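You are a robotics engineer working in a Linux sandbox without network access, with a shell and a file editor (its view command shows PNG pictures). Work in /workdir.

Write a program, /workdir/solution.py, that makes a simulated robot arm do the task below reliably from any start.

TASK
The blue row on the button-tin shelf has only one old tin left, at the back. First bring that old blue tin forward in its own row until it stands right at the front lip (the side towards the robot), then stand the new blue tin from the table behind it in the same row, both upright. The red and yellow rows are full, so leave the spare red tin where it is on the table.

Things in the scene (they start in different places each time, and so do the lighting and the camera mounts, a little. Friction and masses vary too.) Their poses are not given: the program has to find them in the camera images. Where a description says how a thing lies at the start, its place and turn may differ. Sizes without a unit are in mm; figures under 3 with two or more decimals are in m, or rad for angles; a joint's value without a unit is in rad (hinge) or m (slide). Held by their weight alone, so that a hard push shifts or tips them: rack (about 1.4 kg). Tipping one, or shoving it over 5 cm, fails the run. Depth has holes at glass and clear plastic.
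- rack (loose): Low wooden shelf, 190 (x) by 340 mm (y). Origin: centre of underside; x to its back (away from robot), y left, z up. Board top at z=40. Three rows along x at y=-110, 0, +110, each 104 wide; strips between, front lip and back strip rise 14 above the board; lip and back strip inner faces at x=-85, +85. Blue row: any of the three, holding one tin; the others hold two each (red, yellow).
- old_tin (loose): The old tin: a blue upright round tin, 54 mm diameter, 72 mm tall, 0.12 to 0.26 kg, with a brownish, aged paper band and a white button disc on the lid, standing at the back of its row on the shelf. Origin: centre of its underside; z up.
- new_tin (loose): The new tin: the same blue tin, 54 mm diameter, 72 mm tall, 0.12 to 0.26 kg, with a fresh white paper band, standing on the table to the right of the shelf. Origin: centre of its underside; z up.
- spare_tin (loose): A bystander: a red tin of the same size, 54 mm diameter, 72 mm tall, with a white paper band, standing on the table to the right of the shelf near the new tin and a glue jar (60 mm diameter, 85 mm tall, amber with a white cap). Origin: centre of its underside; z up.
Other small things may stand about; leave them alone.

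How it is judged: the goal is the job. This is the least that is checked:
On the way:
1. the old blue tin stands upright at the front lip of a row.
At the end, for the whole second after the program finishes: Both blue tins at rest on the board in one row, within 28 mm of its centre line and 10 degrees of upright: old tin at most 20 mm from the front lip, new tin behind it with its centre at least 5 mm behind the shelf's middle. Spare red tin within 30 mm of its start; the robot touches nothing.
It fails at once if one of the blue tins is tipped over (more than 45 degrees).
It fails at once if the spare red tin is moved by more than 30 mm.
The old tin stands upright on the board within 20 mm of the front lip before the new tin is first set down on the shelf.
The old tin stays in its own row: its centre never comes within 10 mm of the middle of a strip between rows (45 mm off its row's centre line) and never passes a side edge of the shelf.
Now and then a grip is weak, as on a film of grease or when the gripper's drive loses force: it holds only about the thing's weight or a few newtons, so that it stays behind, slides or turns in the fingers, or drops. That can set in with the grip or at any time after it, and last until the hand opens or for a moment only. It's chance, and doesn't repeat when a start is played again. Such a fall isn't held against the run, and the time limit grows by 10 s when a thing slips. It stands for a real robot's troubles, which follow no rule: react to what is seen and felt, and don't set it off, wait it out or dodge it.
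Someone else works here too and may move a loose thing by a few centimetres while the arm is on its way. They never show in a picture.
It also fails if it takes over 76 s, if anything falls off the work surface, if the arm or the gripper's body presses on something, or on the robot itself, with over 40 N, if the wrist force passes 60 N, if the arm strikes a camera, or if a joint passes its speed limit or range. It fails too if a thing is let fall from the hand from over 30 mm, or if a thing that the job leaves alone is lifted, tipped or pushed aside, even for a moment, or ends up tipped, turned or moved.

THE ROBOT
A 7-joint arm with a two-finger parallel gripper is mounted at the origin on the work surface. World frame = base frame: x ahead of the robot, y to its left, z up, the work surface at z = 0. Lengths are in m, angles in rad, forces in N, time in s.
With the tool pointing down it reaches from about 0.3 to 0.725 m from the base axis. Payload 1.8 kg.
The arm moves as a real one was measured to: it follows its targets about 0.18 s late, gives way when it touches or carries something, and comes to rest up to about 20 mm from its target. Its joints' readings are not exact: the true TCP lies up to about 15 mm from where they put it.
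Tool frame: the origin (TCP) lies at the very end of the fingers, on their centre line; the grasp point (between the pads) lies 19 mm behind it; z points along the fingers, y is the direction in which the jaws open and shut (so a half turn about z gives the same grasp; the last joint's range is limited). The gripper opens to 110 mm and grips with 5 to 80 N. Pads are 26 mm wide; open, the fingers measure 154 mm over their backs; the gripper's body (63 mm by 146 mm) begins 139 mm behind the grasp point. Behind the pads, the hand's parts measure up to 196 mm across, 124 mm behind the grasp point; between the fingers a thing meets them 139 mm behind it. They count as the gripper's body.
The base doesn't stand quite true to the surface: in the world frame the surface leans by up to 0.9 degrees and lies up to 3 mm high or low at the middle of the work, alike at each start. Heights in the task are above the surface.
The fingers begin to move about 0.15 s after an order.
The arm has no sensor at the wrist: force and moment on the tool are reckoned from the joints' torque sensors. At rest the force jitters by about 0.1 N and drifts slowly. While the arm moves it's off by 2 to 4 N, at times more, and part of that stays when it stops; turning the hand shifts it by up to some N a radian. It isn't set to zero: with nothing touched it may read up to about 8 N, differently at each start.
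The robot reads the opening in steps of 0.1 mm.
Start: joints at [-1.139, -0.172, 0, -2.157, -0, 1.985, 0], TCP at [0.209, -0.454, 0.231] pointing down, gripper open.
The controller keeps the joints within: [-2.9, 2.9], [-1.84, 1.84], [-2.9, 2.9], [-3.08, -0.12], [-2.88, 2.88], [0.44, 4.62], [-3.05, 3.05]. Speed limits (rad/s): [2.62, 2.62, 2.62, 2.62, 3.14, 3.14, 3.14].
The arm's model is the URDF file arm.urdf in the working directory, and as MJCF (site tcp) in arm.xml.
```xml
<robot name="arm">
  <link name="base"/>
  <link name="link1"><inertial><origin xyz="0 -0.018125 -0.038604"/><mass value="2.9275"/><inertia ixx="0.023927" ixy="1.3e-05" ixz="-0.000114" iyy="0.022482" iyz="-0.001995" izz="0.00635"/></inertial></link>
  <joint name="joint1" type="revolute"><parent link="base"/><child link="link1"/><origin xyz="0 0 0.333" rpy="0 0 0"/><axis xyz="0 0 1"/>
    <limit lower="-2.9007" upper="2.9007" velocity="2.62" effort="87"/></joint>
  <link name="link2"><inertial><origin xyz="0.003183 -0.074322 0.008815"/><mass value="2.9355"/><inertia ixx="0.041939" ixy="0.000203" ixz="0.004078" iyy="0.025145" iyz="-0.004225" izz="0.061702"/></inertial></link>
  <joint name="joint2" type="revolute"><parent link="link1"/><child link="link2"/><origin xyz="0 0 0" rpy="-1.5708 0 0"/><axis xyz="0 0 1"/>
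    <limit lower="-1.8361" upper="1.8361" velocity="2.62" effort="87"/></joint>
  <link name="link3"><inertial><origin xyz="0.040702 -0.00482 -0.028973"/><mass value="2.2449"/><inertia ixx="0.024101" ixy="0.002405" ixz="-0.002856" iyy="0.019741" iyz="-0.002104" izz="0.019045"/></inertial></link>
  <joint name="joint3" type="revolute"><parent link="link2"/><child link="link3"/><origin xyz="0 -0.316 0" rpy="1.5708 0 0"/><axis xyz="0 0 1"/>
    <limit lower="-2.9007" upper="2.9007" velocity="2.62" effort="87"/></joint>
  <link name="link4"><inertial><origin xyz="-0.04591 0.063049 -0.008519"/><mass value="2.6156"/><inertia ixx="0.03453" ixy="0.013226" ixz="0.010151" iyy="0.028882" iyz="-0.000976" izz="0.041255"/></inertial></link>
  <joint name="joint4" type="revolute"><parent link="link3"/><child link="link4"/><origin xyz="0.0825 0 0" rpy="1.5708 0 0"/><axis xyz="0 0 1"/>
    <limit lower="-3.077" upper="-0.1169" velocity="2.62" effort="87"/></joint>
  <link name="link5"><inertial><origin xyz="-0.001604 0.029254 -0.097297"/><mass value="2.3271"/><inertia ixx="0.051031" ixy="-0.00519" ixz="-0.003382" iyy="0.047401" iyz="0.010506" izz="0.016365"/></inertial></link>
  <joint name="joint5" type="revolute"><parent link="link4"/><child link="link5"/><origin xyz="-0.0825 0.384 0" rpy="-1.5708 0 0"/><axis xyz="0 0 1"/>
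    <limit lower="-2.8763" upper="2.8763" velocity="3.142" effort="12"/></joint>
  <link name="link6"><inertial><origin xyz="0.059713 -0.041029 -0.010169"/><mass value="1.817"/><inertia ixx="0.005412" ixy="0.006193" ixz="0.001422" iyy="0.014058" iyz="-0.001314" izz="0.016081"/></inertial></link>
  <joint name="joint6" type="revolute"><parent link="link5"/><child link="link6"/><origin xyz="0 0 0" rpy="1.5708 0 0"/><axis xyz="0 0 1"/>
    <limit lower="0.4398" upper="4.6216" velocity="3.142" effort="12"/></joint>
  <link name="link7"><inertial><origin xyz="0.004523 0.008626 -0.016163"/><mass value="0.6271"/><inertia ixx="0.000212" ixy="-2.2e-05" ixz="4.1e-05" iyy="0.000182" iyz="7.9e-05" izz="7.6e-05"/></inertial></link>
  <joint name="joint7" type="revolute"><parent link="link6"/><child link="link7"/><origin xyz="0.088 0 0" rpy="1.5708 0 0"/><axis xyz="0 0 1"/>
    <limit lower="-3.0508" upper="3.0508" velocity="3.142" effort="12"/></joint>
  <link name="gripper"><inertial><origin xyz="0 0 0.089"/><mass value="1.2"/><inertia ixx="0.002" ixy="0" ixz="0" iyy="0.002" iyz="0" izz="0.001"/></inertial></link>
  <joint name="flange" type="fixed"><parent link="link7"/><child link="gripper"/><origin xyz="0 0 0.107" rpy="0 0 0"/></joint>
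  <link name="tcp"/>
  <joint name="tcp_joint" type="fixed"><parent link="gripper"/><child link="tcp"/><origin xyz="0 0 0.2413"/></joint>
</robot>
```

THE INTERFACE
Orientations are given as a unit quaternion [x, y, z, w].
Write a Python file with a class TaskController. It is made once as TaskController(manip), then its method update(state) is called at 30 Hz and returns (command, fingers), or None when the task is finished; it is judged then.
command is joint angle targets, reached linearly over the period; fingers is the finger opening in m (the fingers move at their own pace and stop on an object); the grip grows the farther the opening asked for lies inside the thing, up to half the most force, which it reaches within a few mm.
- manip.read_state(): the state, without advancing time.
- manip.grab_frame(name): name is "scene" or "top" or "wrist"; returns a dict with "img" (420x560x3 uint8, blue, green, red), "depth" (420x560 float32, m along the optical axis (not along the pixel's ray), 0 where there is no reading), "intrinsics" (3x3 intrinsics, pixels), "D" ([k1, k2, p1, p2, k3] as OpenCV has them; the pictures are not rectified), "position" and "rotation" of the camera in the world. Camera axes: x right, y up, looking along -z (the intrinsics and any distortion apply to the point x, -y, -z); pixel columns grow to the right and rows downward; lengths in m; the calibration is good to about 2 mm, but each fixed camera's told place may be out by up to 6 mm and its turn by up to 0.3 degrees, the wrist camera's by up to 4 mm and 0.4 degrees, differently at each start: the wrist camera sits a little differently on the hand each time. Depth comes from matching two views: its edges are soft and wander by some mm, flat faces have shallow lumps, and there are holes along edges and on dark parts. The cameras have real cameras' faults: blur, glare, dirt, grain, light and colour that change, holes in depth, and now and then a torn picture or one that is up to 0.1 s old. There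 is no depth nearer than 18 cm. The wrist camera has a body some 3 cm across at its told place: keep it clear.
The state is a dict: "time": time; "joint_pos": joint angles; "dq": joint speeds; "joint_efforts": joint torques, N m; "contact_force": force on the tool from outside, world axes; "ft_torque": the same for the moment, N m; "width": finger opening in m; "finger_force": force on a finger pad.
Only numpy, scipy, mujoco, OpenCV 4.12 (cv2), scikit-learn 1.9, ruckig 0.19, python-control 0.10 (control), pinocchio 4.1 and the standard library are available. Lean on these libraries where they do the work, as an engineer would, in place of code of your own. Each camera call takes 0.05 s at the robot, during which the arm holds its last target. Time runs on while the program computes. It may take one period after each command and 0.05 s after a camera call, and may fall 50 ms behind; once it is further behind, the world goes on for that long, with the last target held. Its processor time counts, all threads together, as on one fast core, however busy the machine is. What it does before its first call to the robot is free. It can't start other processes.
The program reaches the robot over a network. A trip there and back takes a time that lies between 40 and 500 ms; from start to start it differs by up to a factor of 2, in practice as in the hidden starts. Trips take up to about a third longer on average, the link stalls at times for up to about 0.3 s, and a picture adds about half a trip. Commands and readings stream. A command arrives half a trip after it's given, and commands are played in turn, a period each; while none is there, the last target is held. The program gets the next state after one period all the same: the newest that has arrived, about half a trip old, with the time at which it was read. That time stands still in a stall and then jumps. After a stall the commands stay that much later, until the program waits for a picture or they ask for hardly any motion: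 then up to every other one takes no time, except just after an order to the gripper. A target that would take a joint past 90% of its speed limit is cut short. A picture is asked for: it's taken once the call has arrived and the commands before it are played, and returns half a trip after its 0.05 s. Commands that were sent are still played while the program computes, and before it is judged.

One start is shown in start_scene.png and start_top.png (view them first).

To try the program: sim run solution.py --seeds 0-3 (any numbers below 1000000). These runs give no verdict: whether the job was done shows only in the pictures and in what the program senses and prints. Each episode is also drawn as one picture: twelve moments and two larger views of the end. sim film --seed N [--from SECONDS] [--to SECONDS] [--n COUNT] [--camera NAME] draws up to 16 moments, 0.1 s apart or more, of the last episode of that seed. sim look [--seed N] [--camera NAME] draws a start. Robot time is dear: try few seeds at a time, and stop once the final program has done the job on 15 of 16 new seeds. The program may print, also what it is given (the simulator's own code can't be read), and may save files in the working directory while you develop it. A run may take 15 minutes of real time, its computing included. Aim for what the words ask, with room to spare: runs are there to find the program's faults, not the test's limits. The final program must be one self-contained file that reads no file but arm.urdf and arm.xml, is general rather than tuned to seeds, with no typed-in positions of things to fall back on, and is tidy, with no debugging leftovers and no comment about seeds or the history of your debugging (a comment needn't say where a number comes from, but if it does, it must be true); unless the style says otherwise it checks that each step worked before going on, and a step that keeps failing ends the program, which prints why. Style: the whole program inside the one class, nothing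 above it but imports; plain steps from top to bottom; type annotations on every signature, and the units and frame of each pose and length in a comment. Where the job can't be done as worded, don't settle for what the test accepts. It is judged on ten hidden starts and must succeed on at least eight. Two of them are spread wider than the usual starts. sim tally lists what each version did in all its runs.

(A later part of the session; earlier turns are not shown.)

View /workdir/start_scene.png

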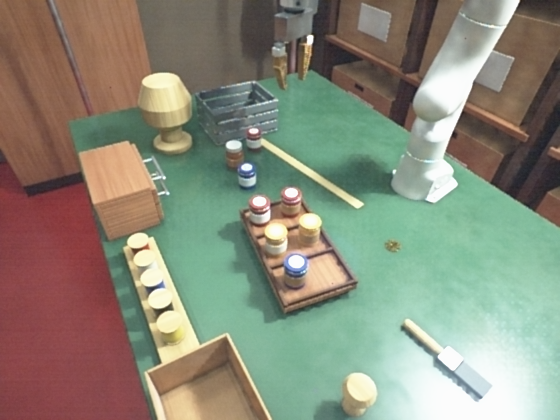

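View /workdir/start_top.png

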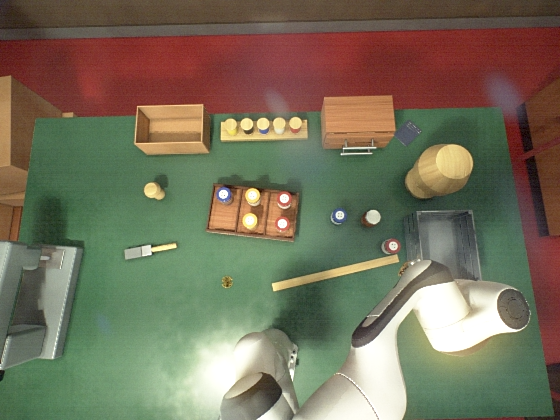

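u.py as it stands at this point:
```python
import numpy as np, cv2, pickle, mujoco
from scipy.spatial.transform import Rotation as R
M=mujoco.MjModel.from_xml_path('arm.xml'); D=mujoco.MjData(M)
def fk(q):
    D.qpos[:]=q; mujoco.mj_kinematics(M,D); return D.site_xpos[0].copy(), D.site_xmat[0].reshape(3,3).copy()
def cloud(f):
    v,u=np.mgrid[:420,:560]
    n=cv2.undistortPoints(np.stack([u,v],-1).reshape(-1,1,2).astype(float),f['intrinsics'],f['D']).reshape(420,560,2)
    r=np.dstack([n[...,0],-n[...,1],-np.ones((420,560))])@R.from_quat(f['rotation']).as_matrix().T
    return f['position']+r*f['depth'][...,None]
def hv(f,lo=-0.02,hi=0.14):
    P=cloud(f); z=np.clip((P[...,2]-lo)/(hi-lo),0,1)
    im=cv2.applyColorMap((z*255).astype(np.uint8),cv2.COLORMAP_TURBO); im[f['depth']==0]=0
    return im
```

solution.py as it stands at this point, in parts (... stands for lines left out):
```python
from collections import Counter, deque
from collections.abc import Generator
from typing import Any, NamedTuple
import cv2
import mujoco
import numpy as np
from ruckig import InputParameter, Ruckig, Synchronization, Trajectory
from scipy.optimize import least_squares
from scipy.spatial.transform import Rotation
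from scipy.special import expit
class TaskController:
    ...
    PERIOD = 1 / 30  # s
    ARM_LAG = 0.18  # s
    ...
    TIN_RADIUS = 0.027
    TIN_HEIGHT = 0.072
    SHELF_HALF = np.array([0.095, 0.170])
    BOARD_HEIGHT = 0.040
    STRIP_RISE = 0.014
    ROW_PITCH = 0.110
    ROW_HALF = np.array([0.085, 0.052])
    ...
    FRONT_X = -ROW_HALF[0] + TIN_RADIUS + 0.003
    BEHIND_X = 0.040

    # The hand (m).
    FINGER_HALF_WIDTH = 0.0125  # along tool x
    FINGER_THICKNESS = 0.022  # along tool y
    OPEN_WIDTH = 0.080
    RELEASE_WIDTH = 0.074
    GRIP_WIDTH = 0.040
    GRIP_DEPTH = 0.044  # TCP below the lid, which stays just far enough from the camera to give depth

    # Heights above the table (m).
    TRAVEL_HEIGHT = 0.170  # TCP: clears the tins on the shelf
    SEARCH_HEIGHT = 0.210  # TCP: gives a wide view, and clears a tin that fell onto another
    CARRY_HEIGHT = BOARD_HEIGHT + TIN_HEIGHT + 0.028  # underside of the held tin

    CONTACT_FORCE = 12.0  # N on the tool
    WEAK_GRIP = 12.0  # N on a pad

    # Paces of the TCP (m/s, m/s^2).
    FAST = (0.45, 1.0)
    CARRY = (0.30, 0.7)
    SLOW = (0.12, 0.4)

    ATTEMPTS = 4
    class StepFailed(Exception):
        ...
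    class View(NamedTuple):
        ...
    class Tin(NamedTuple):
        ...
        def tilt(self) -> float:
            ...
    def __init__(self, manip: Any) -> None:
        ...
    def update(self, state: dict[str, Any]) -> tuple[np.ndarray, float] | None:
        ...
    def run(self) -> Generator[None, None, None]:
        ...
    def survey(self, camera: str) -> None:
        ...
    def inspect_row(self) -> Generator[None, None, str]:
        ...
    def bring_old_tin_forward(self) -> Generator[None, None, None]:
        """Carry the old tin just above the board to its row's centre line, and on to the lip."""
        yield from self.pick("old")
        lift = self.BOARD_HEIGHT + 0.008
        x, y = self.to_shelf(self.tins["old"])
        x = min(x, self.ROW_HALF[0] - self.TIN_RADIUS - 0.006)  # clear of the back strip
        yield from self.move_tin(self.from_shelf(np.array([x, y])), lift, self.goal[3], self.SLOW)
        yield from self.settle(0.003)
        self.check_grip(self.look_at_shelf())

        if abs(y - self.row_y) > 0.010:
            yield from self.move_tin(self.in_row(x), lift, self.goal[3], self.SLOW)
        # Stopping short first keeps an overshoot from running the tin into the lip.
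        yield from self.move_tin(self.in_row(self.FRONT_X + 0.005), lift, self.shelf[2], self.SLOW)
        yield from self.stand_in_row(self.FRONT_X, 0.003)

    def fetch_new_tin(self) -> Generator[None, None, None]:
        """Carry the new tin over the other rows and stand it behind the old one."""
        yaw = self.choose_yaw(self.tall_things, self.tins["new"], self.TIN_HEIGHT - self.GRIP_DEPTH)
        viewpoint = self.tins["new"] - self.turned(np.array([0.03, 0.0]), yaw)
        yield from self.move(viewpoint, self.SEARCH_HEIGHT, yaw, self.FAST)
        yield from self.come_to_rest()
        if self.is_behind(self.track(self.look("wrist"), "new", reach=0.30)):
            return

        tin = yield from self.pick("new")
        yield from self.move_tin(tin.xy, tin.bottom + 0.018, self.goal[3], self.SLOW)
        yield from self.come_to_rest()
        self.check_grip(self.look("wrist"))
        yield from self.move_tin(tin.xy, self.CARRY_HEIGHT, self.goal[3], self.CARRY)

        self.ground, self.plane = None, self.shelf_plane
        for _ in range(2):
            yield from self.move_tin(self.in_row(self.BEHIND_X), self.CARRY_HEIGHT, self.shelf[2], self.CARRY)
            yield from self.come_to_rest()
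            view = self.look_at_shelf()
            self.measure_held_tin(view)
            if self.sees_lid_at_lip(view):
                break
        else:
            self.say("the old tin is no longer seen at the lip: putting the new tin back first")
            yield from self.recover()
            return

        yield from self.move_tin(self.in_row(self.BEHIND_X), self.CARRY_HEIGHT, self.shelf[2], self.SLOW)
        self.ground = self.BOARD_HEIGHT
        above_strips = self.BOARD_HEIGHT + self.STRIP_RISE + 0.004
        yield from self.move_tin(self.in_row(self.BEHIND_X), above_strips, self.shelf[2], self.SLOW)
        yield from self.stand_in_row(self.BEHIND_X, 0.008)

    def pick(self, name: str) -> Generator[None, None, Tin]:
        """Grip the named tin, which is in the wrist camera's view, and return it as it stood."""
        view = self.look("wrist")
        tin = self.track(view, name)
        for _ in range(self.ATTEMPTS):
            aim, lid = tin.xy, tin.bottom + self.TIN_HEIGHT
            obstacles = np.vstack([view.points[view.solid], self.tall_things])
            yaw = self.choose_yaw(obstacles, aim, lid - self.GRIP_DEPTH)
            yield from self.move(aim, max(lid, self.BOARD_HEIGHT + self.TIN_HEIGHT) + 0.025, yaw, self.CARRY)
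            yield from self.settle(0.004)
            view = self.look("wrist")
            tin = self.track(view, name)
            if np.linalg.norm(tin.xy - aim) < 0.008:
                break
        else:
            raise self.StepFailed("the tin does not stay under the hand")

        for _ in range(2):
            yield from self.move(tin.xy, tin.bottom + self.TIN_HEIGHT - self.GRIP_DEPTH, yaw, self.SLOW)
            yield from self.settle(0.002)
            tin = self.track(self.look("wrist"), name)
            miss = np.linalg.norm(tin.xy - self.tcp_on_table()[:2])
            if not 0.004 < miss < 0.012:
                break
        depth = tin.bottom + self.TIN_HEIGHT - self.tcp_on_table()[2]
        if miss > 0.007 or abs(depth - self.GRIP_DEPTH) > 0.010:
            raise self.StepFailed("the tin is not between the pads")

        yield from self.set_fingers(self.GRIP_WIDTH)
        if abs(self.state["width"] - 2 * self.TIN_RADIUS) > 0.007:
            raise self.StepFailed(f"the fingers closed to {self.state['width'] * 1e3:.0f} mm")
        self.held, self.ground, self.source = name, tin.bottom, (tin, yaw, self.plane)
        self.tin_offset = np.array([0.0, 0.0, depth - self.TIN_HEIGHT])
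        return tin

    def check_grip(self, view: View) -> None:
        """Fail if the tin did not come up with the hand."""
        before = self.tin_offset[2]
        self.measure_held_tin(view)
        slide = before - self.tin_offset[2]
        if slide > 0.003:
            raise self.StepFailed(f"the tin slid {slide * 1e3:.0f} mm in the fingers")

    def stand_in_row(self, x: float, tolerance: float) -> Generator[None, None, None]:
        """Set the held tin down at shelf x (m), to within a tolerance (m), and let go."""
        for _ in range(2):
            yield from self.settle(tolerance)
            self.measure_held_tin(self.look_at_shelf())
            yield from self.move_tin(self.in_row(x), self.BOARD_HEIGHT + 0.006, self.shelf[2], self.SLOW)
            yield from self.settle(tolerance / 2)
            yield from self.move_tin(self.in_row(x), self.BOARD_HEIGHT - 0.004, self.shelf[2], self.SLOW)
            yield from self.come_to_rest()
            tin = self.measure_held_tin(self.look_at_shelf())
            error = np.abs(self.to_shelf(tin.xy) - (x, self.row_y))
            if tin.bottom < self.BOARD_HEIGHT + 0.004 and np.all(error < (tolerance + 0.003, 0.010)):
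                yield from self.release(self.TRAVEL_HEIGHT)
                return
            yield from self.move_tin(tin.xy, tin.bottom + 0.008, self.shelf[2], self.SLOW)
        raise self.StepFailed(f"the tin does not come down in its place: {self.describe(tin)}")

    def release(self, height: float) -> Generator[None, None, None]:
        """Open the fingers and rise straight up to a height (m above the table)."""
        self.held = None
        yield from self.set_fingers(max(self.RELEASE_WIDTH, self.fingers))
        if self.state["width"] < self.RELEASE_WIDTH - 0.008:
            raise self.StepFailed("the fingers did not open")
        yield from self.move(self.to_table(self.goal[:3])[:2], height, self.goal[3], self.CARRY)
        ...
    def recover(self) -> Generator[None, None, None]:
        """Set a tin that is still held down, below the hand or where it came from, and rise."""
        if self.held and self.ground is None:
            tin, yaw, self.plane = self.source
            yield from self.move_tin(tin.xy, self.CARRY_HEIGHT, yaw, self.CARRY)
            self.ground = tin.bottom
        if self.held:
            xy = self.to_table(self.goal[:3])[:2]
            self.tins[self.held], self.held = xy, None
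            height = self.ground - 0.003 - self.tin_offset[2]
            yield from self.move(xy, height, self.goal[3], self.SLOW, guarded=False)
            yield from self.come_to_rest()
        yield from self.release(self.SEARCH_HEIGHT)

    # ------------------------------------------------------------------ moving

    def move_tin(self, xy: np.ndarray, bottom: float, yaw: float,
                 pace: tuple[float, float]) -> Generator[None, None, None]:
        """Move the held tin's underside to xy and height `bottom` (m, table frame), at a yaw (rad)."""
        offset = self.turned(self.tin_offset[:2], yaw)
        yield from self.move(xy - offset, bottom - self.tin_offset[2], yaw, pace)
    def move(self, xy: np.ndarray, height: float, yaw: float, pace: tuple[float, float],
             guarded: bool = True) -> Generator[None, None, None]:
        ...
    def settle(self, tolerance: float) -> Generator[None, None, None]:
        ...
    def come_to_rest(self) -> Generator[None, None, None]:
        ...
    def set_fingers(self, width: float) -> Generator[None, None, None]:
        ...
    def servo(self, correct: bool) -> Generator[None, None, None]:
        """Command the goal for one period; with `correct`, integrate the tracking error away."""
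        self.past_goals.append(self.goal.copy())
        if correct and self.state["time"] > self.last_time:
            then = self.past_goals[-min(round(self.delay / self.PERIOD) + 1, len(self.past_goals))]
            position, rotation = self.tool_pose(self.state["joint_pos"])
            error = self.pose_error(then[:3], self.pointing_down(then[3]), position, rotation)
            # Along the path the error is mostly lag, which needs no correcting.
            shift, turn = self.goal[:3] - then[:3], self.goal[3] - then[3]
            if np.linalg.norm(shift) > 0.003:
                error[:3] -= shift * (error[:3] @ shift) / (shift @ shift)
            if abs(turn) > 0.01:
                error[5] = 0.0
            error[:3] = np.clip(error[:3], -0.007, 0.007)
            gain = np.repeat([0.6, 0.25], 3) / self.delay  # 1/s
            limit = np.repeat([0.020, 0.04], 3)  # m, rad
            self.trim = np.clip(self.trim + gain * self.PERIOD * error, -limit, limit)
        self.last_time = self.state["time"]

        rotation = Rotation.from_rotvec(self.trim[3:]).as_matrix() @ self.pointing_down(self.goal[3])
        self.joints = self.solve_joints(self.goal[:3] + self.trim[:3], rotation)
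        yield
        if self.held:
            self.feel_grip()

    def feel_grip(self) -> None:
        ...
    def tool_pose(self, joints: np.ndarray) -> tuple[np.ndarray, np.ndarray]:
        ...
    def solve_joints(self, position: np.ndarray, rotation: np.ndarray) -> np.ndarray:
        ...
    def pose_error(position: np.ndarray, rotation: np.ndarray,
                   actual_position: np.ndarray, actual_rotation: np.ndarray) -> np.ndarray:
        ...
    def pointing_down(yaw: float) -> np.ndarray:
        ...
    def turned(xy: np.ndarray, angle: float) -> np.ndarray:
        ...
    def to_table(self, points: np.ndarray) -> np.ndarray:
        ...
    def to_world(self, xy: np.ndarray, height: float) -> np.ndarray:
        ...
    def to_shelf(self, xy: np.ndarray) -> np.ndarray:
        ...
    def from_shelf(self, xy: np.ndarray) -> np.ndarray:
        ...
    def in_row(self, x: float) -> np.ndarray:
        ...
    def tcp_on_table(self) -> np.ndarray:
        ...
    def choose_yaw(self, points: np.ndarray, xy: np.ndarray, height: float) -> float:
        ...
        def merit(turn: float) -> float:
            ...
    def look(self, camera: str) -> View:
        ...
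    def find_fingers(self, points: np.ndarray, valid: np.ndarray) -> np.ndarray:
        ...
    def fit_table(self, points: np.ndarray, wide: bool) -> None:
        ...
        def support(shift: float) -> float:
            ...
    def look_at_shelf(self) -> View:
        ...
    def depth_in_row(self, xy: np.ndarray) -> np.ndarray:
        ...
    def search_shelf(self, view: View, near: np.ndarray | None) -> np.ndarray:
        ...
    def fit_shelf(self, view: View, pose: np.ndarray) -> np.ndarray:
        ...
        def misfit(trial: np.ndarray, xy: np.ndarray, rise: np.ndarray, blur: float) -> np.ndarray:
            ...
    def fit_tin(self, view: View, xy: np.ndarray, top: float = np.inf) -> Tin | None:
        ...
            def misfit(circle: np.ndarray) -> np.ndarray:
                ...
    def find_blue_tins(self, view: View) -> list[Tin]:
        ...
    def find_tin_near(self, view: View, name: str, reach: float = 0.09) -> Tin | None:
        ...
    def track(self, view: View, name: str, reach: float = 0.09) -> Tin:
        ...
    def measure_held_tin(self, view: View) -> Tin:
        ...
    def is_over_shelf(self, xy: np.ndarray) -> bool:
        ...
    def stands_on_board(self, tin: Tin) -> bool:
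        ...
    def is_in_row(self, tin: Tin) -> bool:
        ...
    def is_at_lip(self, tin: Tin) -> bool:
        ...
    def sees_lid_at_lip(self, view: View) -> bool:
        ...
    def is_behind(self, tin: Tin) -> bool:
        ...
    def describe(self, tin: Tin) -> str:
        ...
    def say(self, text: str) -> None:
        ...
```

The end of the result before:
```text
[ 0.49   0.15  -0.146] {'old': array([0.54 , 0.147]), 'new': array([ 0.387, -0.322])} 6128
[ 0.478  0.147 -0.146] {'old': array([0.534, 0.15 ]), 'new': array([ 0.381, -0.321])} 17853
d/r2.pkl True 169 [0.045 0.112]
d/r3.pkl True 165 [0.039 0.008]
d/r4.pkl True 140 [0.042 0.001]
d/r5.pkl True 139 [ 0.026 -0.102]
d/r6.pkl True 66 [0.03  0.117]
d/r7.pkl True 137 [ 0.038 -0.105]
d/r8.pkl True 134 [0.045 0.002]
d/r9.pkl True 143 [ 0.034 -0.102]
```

```bash
cd /workdir; cp dbg.py inj.py; cat >> inj.py <<'E'
Dbg=TaskController
class TaskController(Dbg):
    done=(); n=0
    def sees_lid_at_lip(s,v):
        if MODE==1:
            s.n+=1
            if s.n<=2: return False
        return super().sees_lid_at_lip(v)
    def feel_grip(s):
        if MODE==0 and s.held not in s.done:
            p=s.tcp_on_table()
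            if (s.held=='old' and s.to_shelf(p[:2])[0]<0.02) or (s.held=='new' and p[2]>0.034):
                s.done+=(s.held,); s.say('INJECT'); s.tins[s.held],s.held=p[:2],None; s.fingers=0.075
                raise s.StepFailed('injected drop')
        super().feel_grip()
E
(cat inj.py; echo MODE=0) > inj0.py; (cat inj.py; echo MODE=1) > inj1.py; sim run inj0.py --seeds 8; sim run inj1.py --seeds 9
```

```text
seed 8: ran (64.74 s, 2.39 s of it while the program computed)
  peaks (forces smoothed over 0.04 s; joint_speed as a share of its limit): {'wrist_N': 4.51, 'joint_speed': 0.49}; upsets: ['new_tin was moved 16 mm at 32.4 s']
  printed:
      3.7 s  old tin: 109.8 mm from the lip, -1.3 mm off the centre line, 0.2 mm above the board, tilted 0.2 degrees
     11.6 s  INJECT
     11.6 s  step 'old' failed: injected drop
     15.0 s  old tin: 21.9 mm from the lip, -0.5 mm off the centre line, 0.2 mm above the board, tilted 0.7 degrees
     29.4 s  old tin: 1.7 mm from the lip, -0.5 mm off the centre line, 0.1 mm above the board, tilted 0.4 degrees
     40.4 s  INJECT
     40.4 s  step 'new' failed: injected drop
     63.2 s  old tin: 1.9 mm from the lip, -0.7 mm off the centre line, 0.1 mm above the board, tilted 0.7 degrees
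     63.2 s  new tin: 96.3 mm from the lip, -2.5 mm off the centre line, 0.2 mm above the board, tilted 0.1 degrees
     63.2 s  done: the old tin is at the front lip and the new tin stands behind it
    rec 10 delay 0.32 cam [0.8 1.1 0. ]
seed 8 drawn, picture: /workdir/pics/film_11_8.png
1 run
seed 9: ran (61.57 s, 2.36 s of it while the program computed)
  peaks (forces smoothed over 0.04 s; joint_speed as a share of its limit): {'wrist_N': 4.03, 'joint_speed': 0.46}; upsets: ['new_tin was moved 22 mm at 19.5 s']
  printed:
      3.1 s  old tin: 105.4 mm from the lip, -6.6 mm off the centre line, 0.4 mm above the board, tilted 0.1 degrees
     16.6 s  old tin: 1.8 mm from the lip, 0.4 mm off the centre line, 0.4 mm above the board, tilted 0.3 degrees
     32.6 s  the old tin is no longer seen at the lip: putting the new tin back first
     40.3 s  old tin: 1.6 mm from the lip, 0.6 mm off the centre line, 0.4 mm above the board, tilted 0.3 degrees
     60.0 s  old tin: 1.6 mm from the lip, 0.8 mm off the centre line, 0.4 mm above the board, tilted 0.4 degrees
     60.0 s  new tin: 96.1 mm from the lip, -1.9 mm off the centre line, 0.4 mm above the board, tilted 0.2 degrees
     60.0 s  done: the old tin is at the front lip and the new tin stands behind it
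    rec 11 delay 0.35 cam [-0.3 -1.7  0. ]
seed 9 drawn, picture: /workdir/pics/film_12_9.png
1 run
```

```bash
cd /workdir; sim run solution.py --seeds 100-107 | grep -v drawn
```

```text
seed 100: ran (40.26 s, 2.17 s of it while the program computed)
  peaks (forces smoothed over 0.04 s; joint_speed as a share of its limit): {'wrist_N': 5.16, 'joint_speed': 0.49}
  printed:
      4.1 s  old tin: 110.4 mm from the lip, 2.9 mm off the centre line, 0.6 mm above the board, tilted 0.2 degrees
     18.3 s  old tin: 2.5 mm from the lip, 0.0 mm off the centre line, 0.6 mm above the board, tilted 0.3 degrees
     38.8 s  old tin: 2.6 mm from the lip, -0.2 mm off the centre line, 0.5 mm above the board, tilted 0.6 degrees
     38.8 s  new tin: 97.8 mm from the lip, -0.9 mm off the centre line, 0.5 mm above the board, tilted 0.3 degrees
     38.8 s  done: the old tin is at the front lip and the new tin stands behind it
seed 101: ran (52.58 s, 2.32 s of it while the program computed)
  peaks (forces smoothed over 0.04 s; joint_speed as a share of its limit): {'wrist_N': 4.34, 'joint_speed': 0.49}
  printed:
      4.4 s  old tin: 103.7 mm from the lip, 7.6 mm off the centre line, 0.3 mm above the board, tilted 0.4 degrees
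      9.3 s  step 'old' failed: the grip fell to 11 N
     13.5 s  old tin: 103.9 mm from the lip, 6.6 mm off the centre line, 0.2 mm above the board, tilted 0.2 degrees
     28.1 s  old tin: 1.8 mm from the lip, -1.1 mm off the centre line, 0.2 mm above the board, tilted 0.4 degrees
     51.1 s  old tin: 1.5 mm from the lip, -0.9 mm off the centre line, 0.2 mm above the board, tilted 0.5 degrees
     51.1 s  new tin: 96.1 mm from the lip, -1.6 mm off the centre line, 0.3 mm above the board, tilted 0.1 degrees
     51.1 s  done: the old tin is at the front lip and the new tin stands behind it
seed 102: ran (64.78 s, 2.3 s of it while the program computed)
  peaks (forces smoothed over 0.04 s; joint_speed as a share of its limit): {'wrist_N': 4.83, 'joint_speed': 0.48}; upsets: ['new_tin was moved 26 mm at 31.0 s']
  printed:
      4.3 s  old tin: 106.3 mm from the lip, 8.2 mm off the centre line, 0.5 mm above the board, tilted 0.2 degrees
      9.9 s  step 'old' failed: the grip fell to 6 N
     14.2 s  old tin: 106.5 mm from the lip, 6.9 mm off the centre line, 0.5 mm above the board, tilted 0.4 degrees
     29.2 s  old tin: 3.2 mm from the lip, -0.9 mm off the centre line, 0.4 mm above the board, tilted 0.7 degrees
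     39.7 s  step 'new' failed: the grip fell to 8 N
     63.3 s  old tin: 3.2 mm from the lip, -0.6 mm off the centre line, 0.4 mm above the board, tilted 0.6 degrees
     63.3 s  new tin: 96.5 mm from the lip, -2.3 mm off the centre line, 0.5 mm above the board, tilted 0.1 degrees
     63.3 s  done: the old tin is at the front lip and the new tin stands behind it
seed 103: ran (49.78 s, 2.2 s of it while the program computed)
  peaks (forces smoothed over 0.04 s; joint_speed as a share of its limit): {'wrist_N': 6.19, 'joint_speed': 0.49}; upsets: ['new_tin was moved 18 mm at 20.0 s']
  printed:
      3.7 s  old tin: 107.1 mm from the lip, 3.7 mm off the centre line, 0.5 mm above the board, tilted 0.1 degrees
     18.8 s  old tin: 3.1 mm from the lip, 0.5 mm off the centre line, 0.4 mm above the board, tilted 0.3 degrees
     26.7 s  step 'new' failed: the grip fell to 12 N
     48.3 s  old tin: 3.1 mm from the lip, 0.3 mm off the centre line, 0.5 mm above the board, tilted 0.3 degrees
     48.3 s  new tin: 95.7 mm from the lip, -2.4 mm off the centre line, 0.5 mm above the board, tilted 0.1 degrees
     48.3 s  done: the old tin is at the front lip and the new tin stands behind it
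seed 104: ran (38.13 s, 1.78 s of it while the program computed)
  peaks (forces smoothed over 0.04 s; joint_speed as a share of its limit): {'wrist_N': 5.2, 'joint_speed': 0.51}
  printed:
      3.1 s  old tin: 103.9 mm from the lip, 4.1 mm off the centre line, 0.4 mm above the board, tilted 0.2 degrees
     16.4 s  old tin: 1.5 mm from the lip, 0.2 mm off the centre line, 0.5 mm above the board, tilted 0.3 degrees
     36.7 s  old tin: 1.3 mm from the lip, 0.2 mm off the centre line, 0.4 mm above the board, tilted 0.2 degrees
     36.7 s  new tin: 96.1 mm from the lip, -2.1 mm off the centre line, 0.5 mm above the board, tilted 0.2 degrees
     36.7 s  done: the old tin is at the front lip and the new tin stands behind it
seed 105: ran (51.61 s, 1.8 s of it while the program computed)
  peaks (forces smoothed over 0.04 s; joint_speed as a share of its limit): {'wrist_N': 5.41, 'joint_speed': 0.49}; upsets: ['new_tin was moved 29 mm at 30.7 s']
  printed:
      3.7 s  old tin: 106.4 mm from the lip, 2.3 mm off the centre line, 0.4 mm above the board, tilted 0.5 degrees
      8.2 s  step 'old' failed: the grip fell to 8 N
     12.4 s  old tin: 106.2 mm from the lip, 1.3 mm off the centre line, 0.3 mm above the board, tilted 0.5 degrees
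     27.1 s  old tin: 1.3 mm from the lip, -1.7 mm off the centre line, 0.3 mm above the board, tilted 0.5 degrees
     50.1 s  old tin: 1.6 mm from the lip, -1.7 mm off the centre line, 0.3 mm above the board, tilted 0.5 degrees
     50.1 s  new tin: 96.4 mm from the lip, -2.5 mm off the centre line, 0.5 mm above the board, tilted 0.2 degrees
     50.1 s  done: the old tin is at the front lip and the new tin stands behind it
seed 106: ran (52.43 s, 1.85 s of it while the program computed)
  peaks (forces smoothed over 0.04 s; joint_speed as a share of its limit): {'wrist_N': 5.78, 'joint_speed': 0.49}
  printed:
      3.3 s  old tin: 111.1 mm from the lip, -5.2 mm off the centre line, 0.4 mm above the board, tilted 0.3 degrees
     20.6 s  old tin: 1.2 mm from the lip, 0.2 mm off the centre line, 0.4 mm above the board, tilted 0.0 degrees
     28.3 s  step 'new' failed: the grip fell to 9 N
     51.0 s  old tin: 1.5 mm from the lip, 0.5 mm off the centre line, 0.5 mm above the board, tilted 0.5 degrees
     51.0 s  new tin: 96.7 mm from the lip, -1.9 mm off the centre line, 0.5 mm above the board, tilted 0.1 degrees
     51.0 s  done: the old tin is at the front lip and the new tin stands behind it
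seed 107: ran (41.06 s, 2.17 s of it while the program computed)
  peaks (forces smoothed over 0.04 s; joint_speed as a share of its limit): {'wrist_N': 5.35, 'joint_speed': 0.49}
  printed:
      3.7 s  old tin: 105.1 mm from the lip, -6.5 mm off the centre line, 0.2 mm above the board, tilted 0.2 degrees
     18.9 s  old tin: 3.0 mm from the lip, 0.6 mm off the centre line, 0.1 mm above the board, tilted 0.3 degrees
     39.6 s  old tin: 3.3 mm from the lip, 0.7 mm off the centre line, 0.1 mm above the board, tilted 0.2 degrees
     39.6 s  new tin: 95.5 mm from the lip, -2.0 mm off the centre line, 0.2 mm above the board, tilted 0.4 degrees
     39.6 s  done: the old tin is at the front lip and the new tin stands behind it
8 run
```

```bash
cd /workdir; python - <<'E'
s=open('solution.py').read()
def rep(a,b):
    global s
    assert s.count(a)==1,(s.count(a),a)
    s=s.replace(a,b)
a=s.index('        yield from self.pick("old")'); b=s.index("        # Stopping short first")
s=s[:a]+'''        yield from self.pick("old")
        lift = self.BOARD_HEIGHT + self.TEST_LIFT
        x, y = self.to_shelf(self.tins["old"])
        if abs(y - self.row_y) > 0.010:
            yield from self.move_tin(self.in_row(x - 0.005), lift, self.goal[3], self.SLOW)
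'''+s[b:]
rep('''        yield from self.move_tin(tin.xy, tin.bottom + 0.018, self.goal[3], self.SLOW)
        yield from self.come_to_rest()
        self.check_grip(self.look("wrist"))
''','')
a=s.index('    def pick('); b=s.index("    def stand_in_row(")
s=s[:a]+'''    def pick(self, name: str) -> Generator[None, None, Tin]:
        """Take the named tin, which is in the wrist camera's view, and return it as it stood."""
        tin = yield from self.hover_over(name)
        for _ in range(self.ATTEMPTS):
            tin = yield from self.straddle(name, tin)
            try:
                yield from self.grip_and_lift(name, tin)
                return tin
            except self.StepFailed as failure:
                self.say(f"gripping the {name} tin again: {failure}")
            yield from self.lower_held_tin()
            yield from self.set_fingers(self.OPEN_WIDTH)
            tin = self.track(self.look("wrist"), name, reach=0.02)
        raise self.StepFailed("no grip holds the tin")

    def hover_over(self, name: str) -> Generator[None, None, Tin]:
        """Bring the hand over the tin, turned to clear its neighbours, and return the tin."""
        view = self.look("wrist")
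        tin = self.track(view, name)
        for _ in range(self.ATTEMPTS):
            aim, lid = tin.xy, tin.bottom + self.TIN_HEIGHT
            obstacles = np.vstack([view.points[view.solid], self.tall_things])
            yaw = self.choose_yaw(obstacles, aim, lid - self.GRIP_DEPTH)
            yield from self.move(aim, max(lid, self.BOARD_HEIGHT + self.TIN_HEIGHT) + 0.025, yaw, self.CARRY)
            yield from self.settle(0.004)
            view = self.look("wrist")
            tin = self.track(view, name)
            if np.linalg.norm(tin.xy - aim) < 0.008:
                return tin
        raise self.StepFailed("the tin does not stay under the hand")

    def straddle(self, name: str, tin: Tin) -> Generator[None, None, Tin]:
        """Lower the open fingers until the tin is seen between the pads, and return it."""
        for allowed_miss in (0.004, 0.007):
            height = tin.bottom + self.TIN_HEIGHT - self.GRIP_DEPTH
            yield from self.move(tin.xy, height, self.goal[3], self.SLOW)
            yield from self.settle(0.002)
            tin, tcp = self.track(self.look("wrist"), name), self.tcp_on_table()
            miss, depth = np.linalg.norm(tin.xy - tcp[:2]), tin.bottom + self.TIN_HEIGHT - tcp[2]
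            if miss > 0.012 or abs(depth - self.GRIP_DEPTH) > 0.010:
                break
            if miss < allowed_miss:
                return tin
        raise self.StepFailed("the tin is not between the pads")

    def grip_and_lift(self, name: str, tin: Tin) -> Generator[None, None, None]:
        """Close the fingers, lift a little, and fail unless the tin is seen to come along."""
        hang = tin.bottom - self.tcp_on_table()[2]
        yield from self.set_fingers(self.GRIP_WIDTH)
        if abs(self.state["width"] - 2 * self.TIN_RADIUS) > 0.007:
            raise self.StepFailed(f"the fingers closed to {self.state['width'] * 1e3:.0f} mm")
        self.held, self.ground, self.source = name, tin.bottom, (tin, self.goal[3], self.plane)
        self.tin_offset = np.array([0.0, 0.0, hang])

        yield from self.move_tin(tin.xy, tin.bottom + self.TEST_LIFT, self.goal[3], self.SLOW)
        yield from self.settle(0.004)
        self.measure_held_tin(self.look_at_shelf() if self.is_over_shelf(tin.xy) else self.look("wrist"))
        slide = hang - self.tin_offset[2]
        if slide > 0.003:
            raise self.StepFailed(f"it slid {slide * 1e3:.0f} mm in the fingers")

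'''+s[b:]
a=s.index("        if self.held:\n            xy = self.to_table"); b=s.index("    # ------------------------------------------------------------------ moving")
s=s[:a]+'''        yield from self.lower_held_tin()
        yield from self.release(self.SEARCH_HEIGHT)

    def lower_held_tin(self) -> Generator[None, None, None]:
        """Lower the tin, if there is one in the hand, straight down until it stands."""
        if self.held:
            xy = self.to_table(self.goal[:3])[:2]
            self.tins[self.held], self.held = xy, None
            height = self.ground - 0.006 - self.tin_offset[2]
            yield from self.move(xy, height, self.goal[3], self.SLOW, guarded=False)
            yield from self.come_to_rest()

'''+s[b:]
rep("    WEAK_GRIP = 12.0  # N on a pad","    WEAK_GRIP = 20.0  # N on a pad, half of a sound grip")
rep("to give depth\n","to give depth\n    TEST_LIFT = 0.009  # shows whether a grip holds; less than the lip's rise\n")
open('solution.py','w').write(s)
E
python - <<'E'
from u import *
import glob
for fn in sorted(glob.glob('d/r*.pkl')):
    log,_=pickle.load(open(fn,'rb')); f=np.array([l[0]['finger_force'] for l in log]); print(fn,np.sum(f>35),np.sum((f>1)&(f<=35)))
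E
python -m pyflakes solution.py 2>&1 | head; sim run solution.py --seeds 200-207 | grep -v drawn
```

```text
d/r10.pkl 601 12
d/r11.pkl 685 5
d/r2.pkl 534 5
d/r3.pkl 329 230
d/r4.pkl 446 7
d/r5.pkl 527 4
d/r6.pkl 488 40
d/r7.pkl 495 72
d/r8.pkl 433 4
d/r9.pkl 507 5
seed 200: ran (39.93 s, 2.06 s of it while the program computed)
  peaks (forces smoothed over 0.04 s; joint_speed as a share of its limit): {'wrist_N': 5.69, 'joint_speed': 0.5}
  printed:
      3.5 s  old tin: 103.8 mm from the lip, -4.2 mm off the centre line, 0.4 mm above the board, tilted 0.4 degrees
     17.5 s  old tin: 2.9 mm from the lip, -0.3 mm off the centre line, 0.4 mm above the board, tilted 0.3 degrees
     38.5 s  old tin: 2.6 mm from the lip, -0.1 mm off the centre line, 0.4 mm above the board, tilted 0.3 degrees
     38.5 s  new tin: 96.3 mm from the lip, -2.4 mm off the centre line, 0.5 mm above the board, tilted 0.2 degrees
     38.5 s  done: the old tin is at the front lip and the new tin stands behind it
seed 201: ran (47.74 s, 1.94 s of it while the program computed)
  peaks (forces smoothed over 0.04 s; joint_speed as a share of its limit): {'wrist_N': 5.63, 'joint_speed': 0.5}
  printed:
      3.4 s  old tin: 105.3 mm from the lip, 1.1 mm off the centre line, 0.4 mm above the board, tilted 0.2 degrees
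      8.1 s  gripping the old tin again: the grip fell to 16 N
     24.0 s  old tin: 3.2 mm from the lip, 0.2 mm off the centre line, 0.4 mm above the board, tilted 0.8 degrees
     46.3 s  old tin: 2.9 mm from the lip, 0.4 mm off the centre line, 0.4 mm above the board, tilted 0.4 degrees
     46.3 s  new tin: 94.7 mm from the lip, -1.8 mm off the centre line, 0.5 mm above the board, tilted 0.3 degrees
     46.3 s  done: the old tin is at the front lip and the new tin stands behind it
seed 202: ran (42.88 s, 1.89 s of it while the program computed)
  peaks (forces smoothed over 0.04 s; joint_speed as a share of its limit): {'wrist_N': 4.6, 'joint_speed': 0.5}
  printed:
      3.8 s  old tin: 109.3 mm from the lip, -4.2 mm off the centre line, 0.4 mm above the board, tilted 0.1 degrees
     17.9 s  old tin: 1.5 mm from the lip, -0.1 mm off the centre line, 0.3 mm above the board, tilted 0.4 degrees
     41.4 s  old tin: 1.6 mm from the lip, -0.4 mm off the centre line, 0.4 mm above the board, tilted 0.4 degrees
     41.4 s  new tin: 96.4 mm from the lip, -1.0 mm off the centre line, 0.4 mm above the board, tilted 0.3 degrees
     41.4 s  done: the old tin is at the front lip and the new tin stands behind it
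seed 203: ran (51.92 s, 2.01 s of it while the program computed)
  peaks (forces smoothed over 0.04 s; joint_speed as a share of its limit): {'wrist_N': 5.04, 'joint_speed': 0.51}; upsets: ['new_tin was moved 23 mm at 28.6 s']
  printed:
      3.8 s  old tin: 104.5 mm from the lip, 3.5 mm off the centre line, 0.3 mm above the board, tilted 0.4 degrees
      8.9 s  gripping the old tin again: the grip fell to 15 N
     25.6 s  old tin: 1.9 mm from the lip, 0.2 mm off the centre line, 0.2 mm above the board, tilted 0.3 degrees
     50.4 s  old tin: 2.2 mm from the lip, 0.3 mm off the centre line, 0.2 mm above the board, tilted 0.0 degrees
     50.4 s  new tin: 96.0 mm from the lip, 0.4 mm off the centre line, 0.3 mm above the board, tilted 0.0 degrees
     50.4 s  done: the old tin is at the front lip and the new tin stands behind it
seed 204: ran (42.78 s, 1.65 s of it while the program computed)
  peaks (forces smoothed over 0.04 s; joint_speed as a share of its limit): {'wrist_N': 5.61, 'joint_speed': 0.53}
  printed:
      3.6 s  old tin: 99.5 mm from the lip, -4.4 mm off the centre line, 0.6 mm above the board, tilted 0.2 degrees
     18.2 s  old tin: 2.5 mm from the lip, -0.2 mm off the centre line, 0.6 mm above the board, tilted 0.4 degrees
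     41.3 s  old tin: 2.7 mm from the lip, 0.1 mm off the centre line, 0.6 mm above the board, tilted 0.5 degrees
     41.3 s  new tin: 96.7 mm from the lip, -2.8 mm off the centre line, 0.6 mm above the board, tilted 0.4 degrees
     41.3 s  done: the old tin is at the front lip and the new tin stands behind it
seed 205: ran (45.91 s, 1.79 s of it while the program computed)
  peaks (forces smoothed over 0.04 s; joint_speed as a share of its limit): {'wrist_N': 5.15, 'joint_speed': 0.48}; upsets: ['new_tin was moved 21 mm at 21.9 s']
  printed:
      3.5 s  old tin: 104.8 mm from the lip, -5.7 mm off the centre line, 0.3 mm above the board, tilted 0.2 degrees
     18.5 s  old tin: 3.3 mm from the lip, 0.3 mm off the centre line, 0.3 mm above the board, tilted 0.4 degrees
     44.4 s  old tin: 3.3 mm from the lip, 0.2 mm off the centre line, 0.3 mm above the board, tilted 0.5 degrees
     44.4 s  new tin: 94.1 mm from the lip, -2.6 mm off the centre line, 0.4 mm above the board, tilted 0.3 degrees
     44.4 s  done: the old tin is at the front lip and the new tin stands behind it
seed 206: ran (56.57 s, 1.77 s of it while the program computed)
  peaks (forces smoothed over 0.04 s; joint_speed as a share of its limit): {'wrist_N': 5.62, 'joint_speed': 0.51}; upsets: ['new_tin was moved 22 mm at 20.5 s']
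  printed:
      3.4 s  old tin: 109.3 mm from the lip, 7.3 mm off the centre line, 0.8 mm above the board, tilted 0.3 degrees
     17.5 s  old tin: 0.8 mm from the lip, -0.7 mm off the centre line, 0.7 mm above the board, tilted 0.5 degrees
     31.4 s  step 'new' failed: the grip fell to 12 N
     55.1 s  old tin: 0.9 mm from the lip, -0.8 mm off the centre line, 0.7 mm above the board, tilted 0.4 degrees
     55.1 s  new tin: 96.1 mm from the lip, -2.5 mm off the centre line, 0.8 mm above the board, tilted 0.3 degrees
     55.1 s  done: the old tin is at the front lip and the new tin stands behind it
seed 207: ran (41.46 s, 1.89 s of it while the program computed)
  peaks (forces smoothed over 0.04 s; joint_speed as a share of its limit): {'wrist_N': 5.8, 'joint_speed': 0.39}; upsets: ['new_tin was moved 16 mm at 1.5 s']
  printed:
      3.1 s  old tin: 105.3 mm from the lip, 1.8 mm off the centre line, 0.3 mm above the board, tilted 0.3 degrees
     18.2 s  old tin: 3.9 mm from the lip, -0.5 mm off the centre line, 0.2 mm above the board, tilted 0.3 degrees
     40.0 s  old tin: 4.0 mm from the lip, -0.5 mm off the centre line, 0.2 mm above the board, tilted 0.6 degrees
     40.0 s  new tin: 98.5 mm from the lip, -3.0 mm off the centre line, 0.4 mm above the board, tilted 0.0 degrees
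     40.0 s  done: the old tin is at the front lip and the new tin stands behind it
8 run
```

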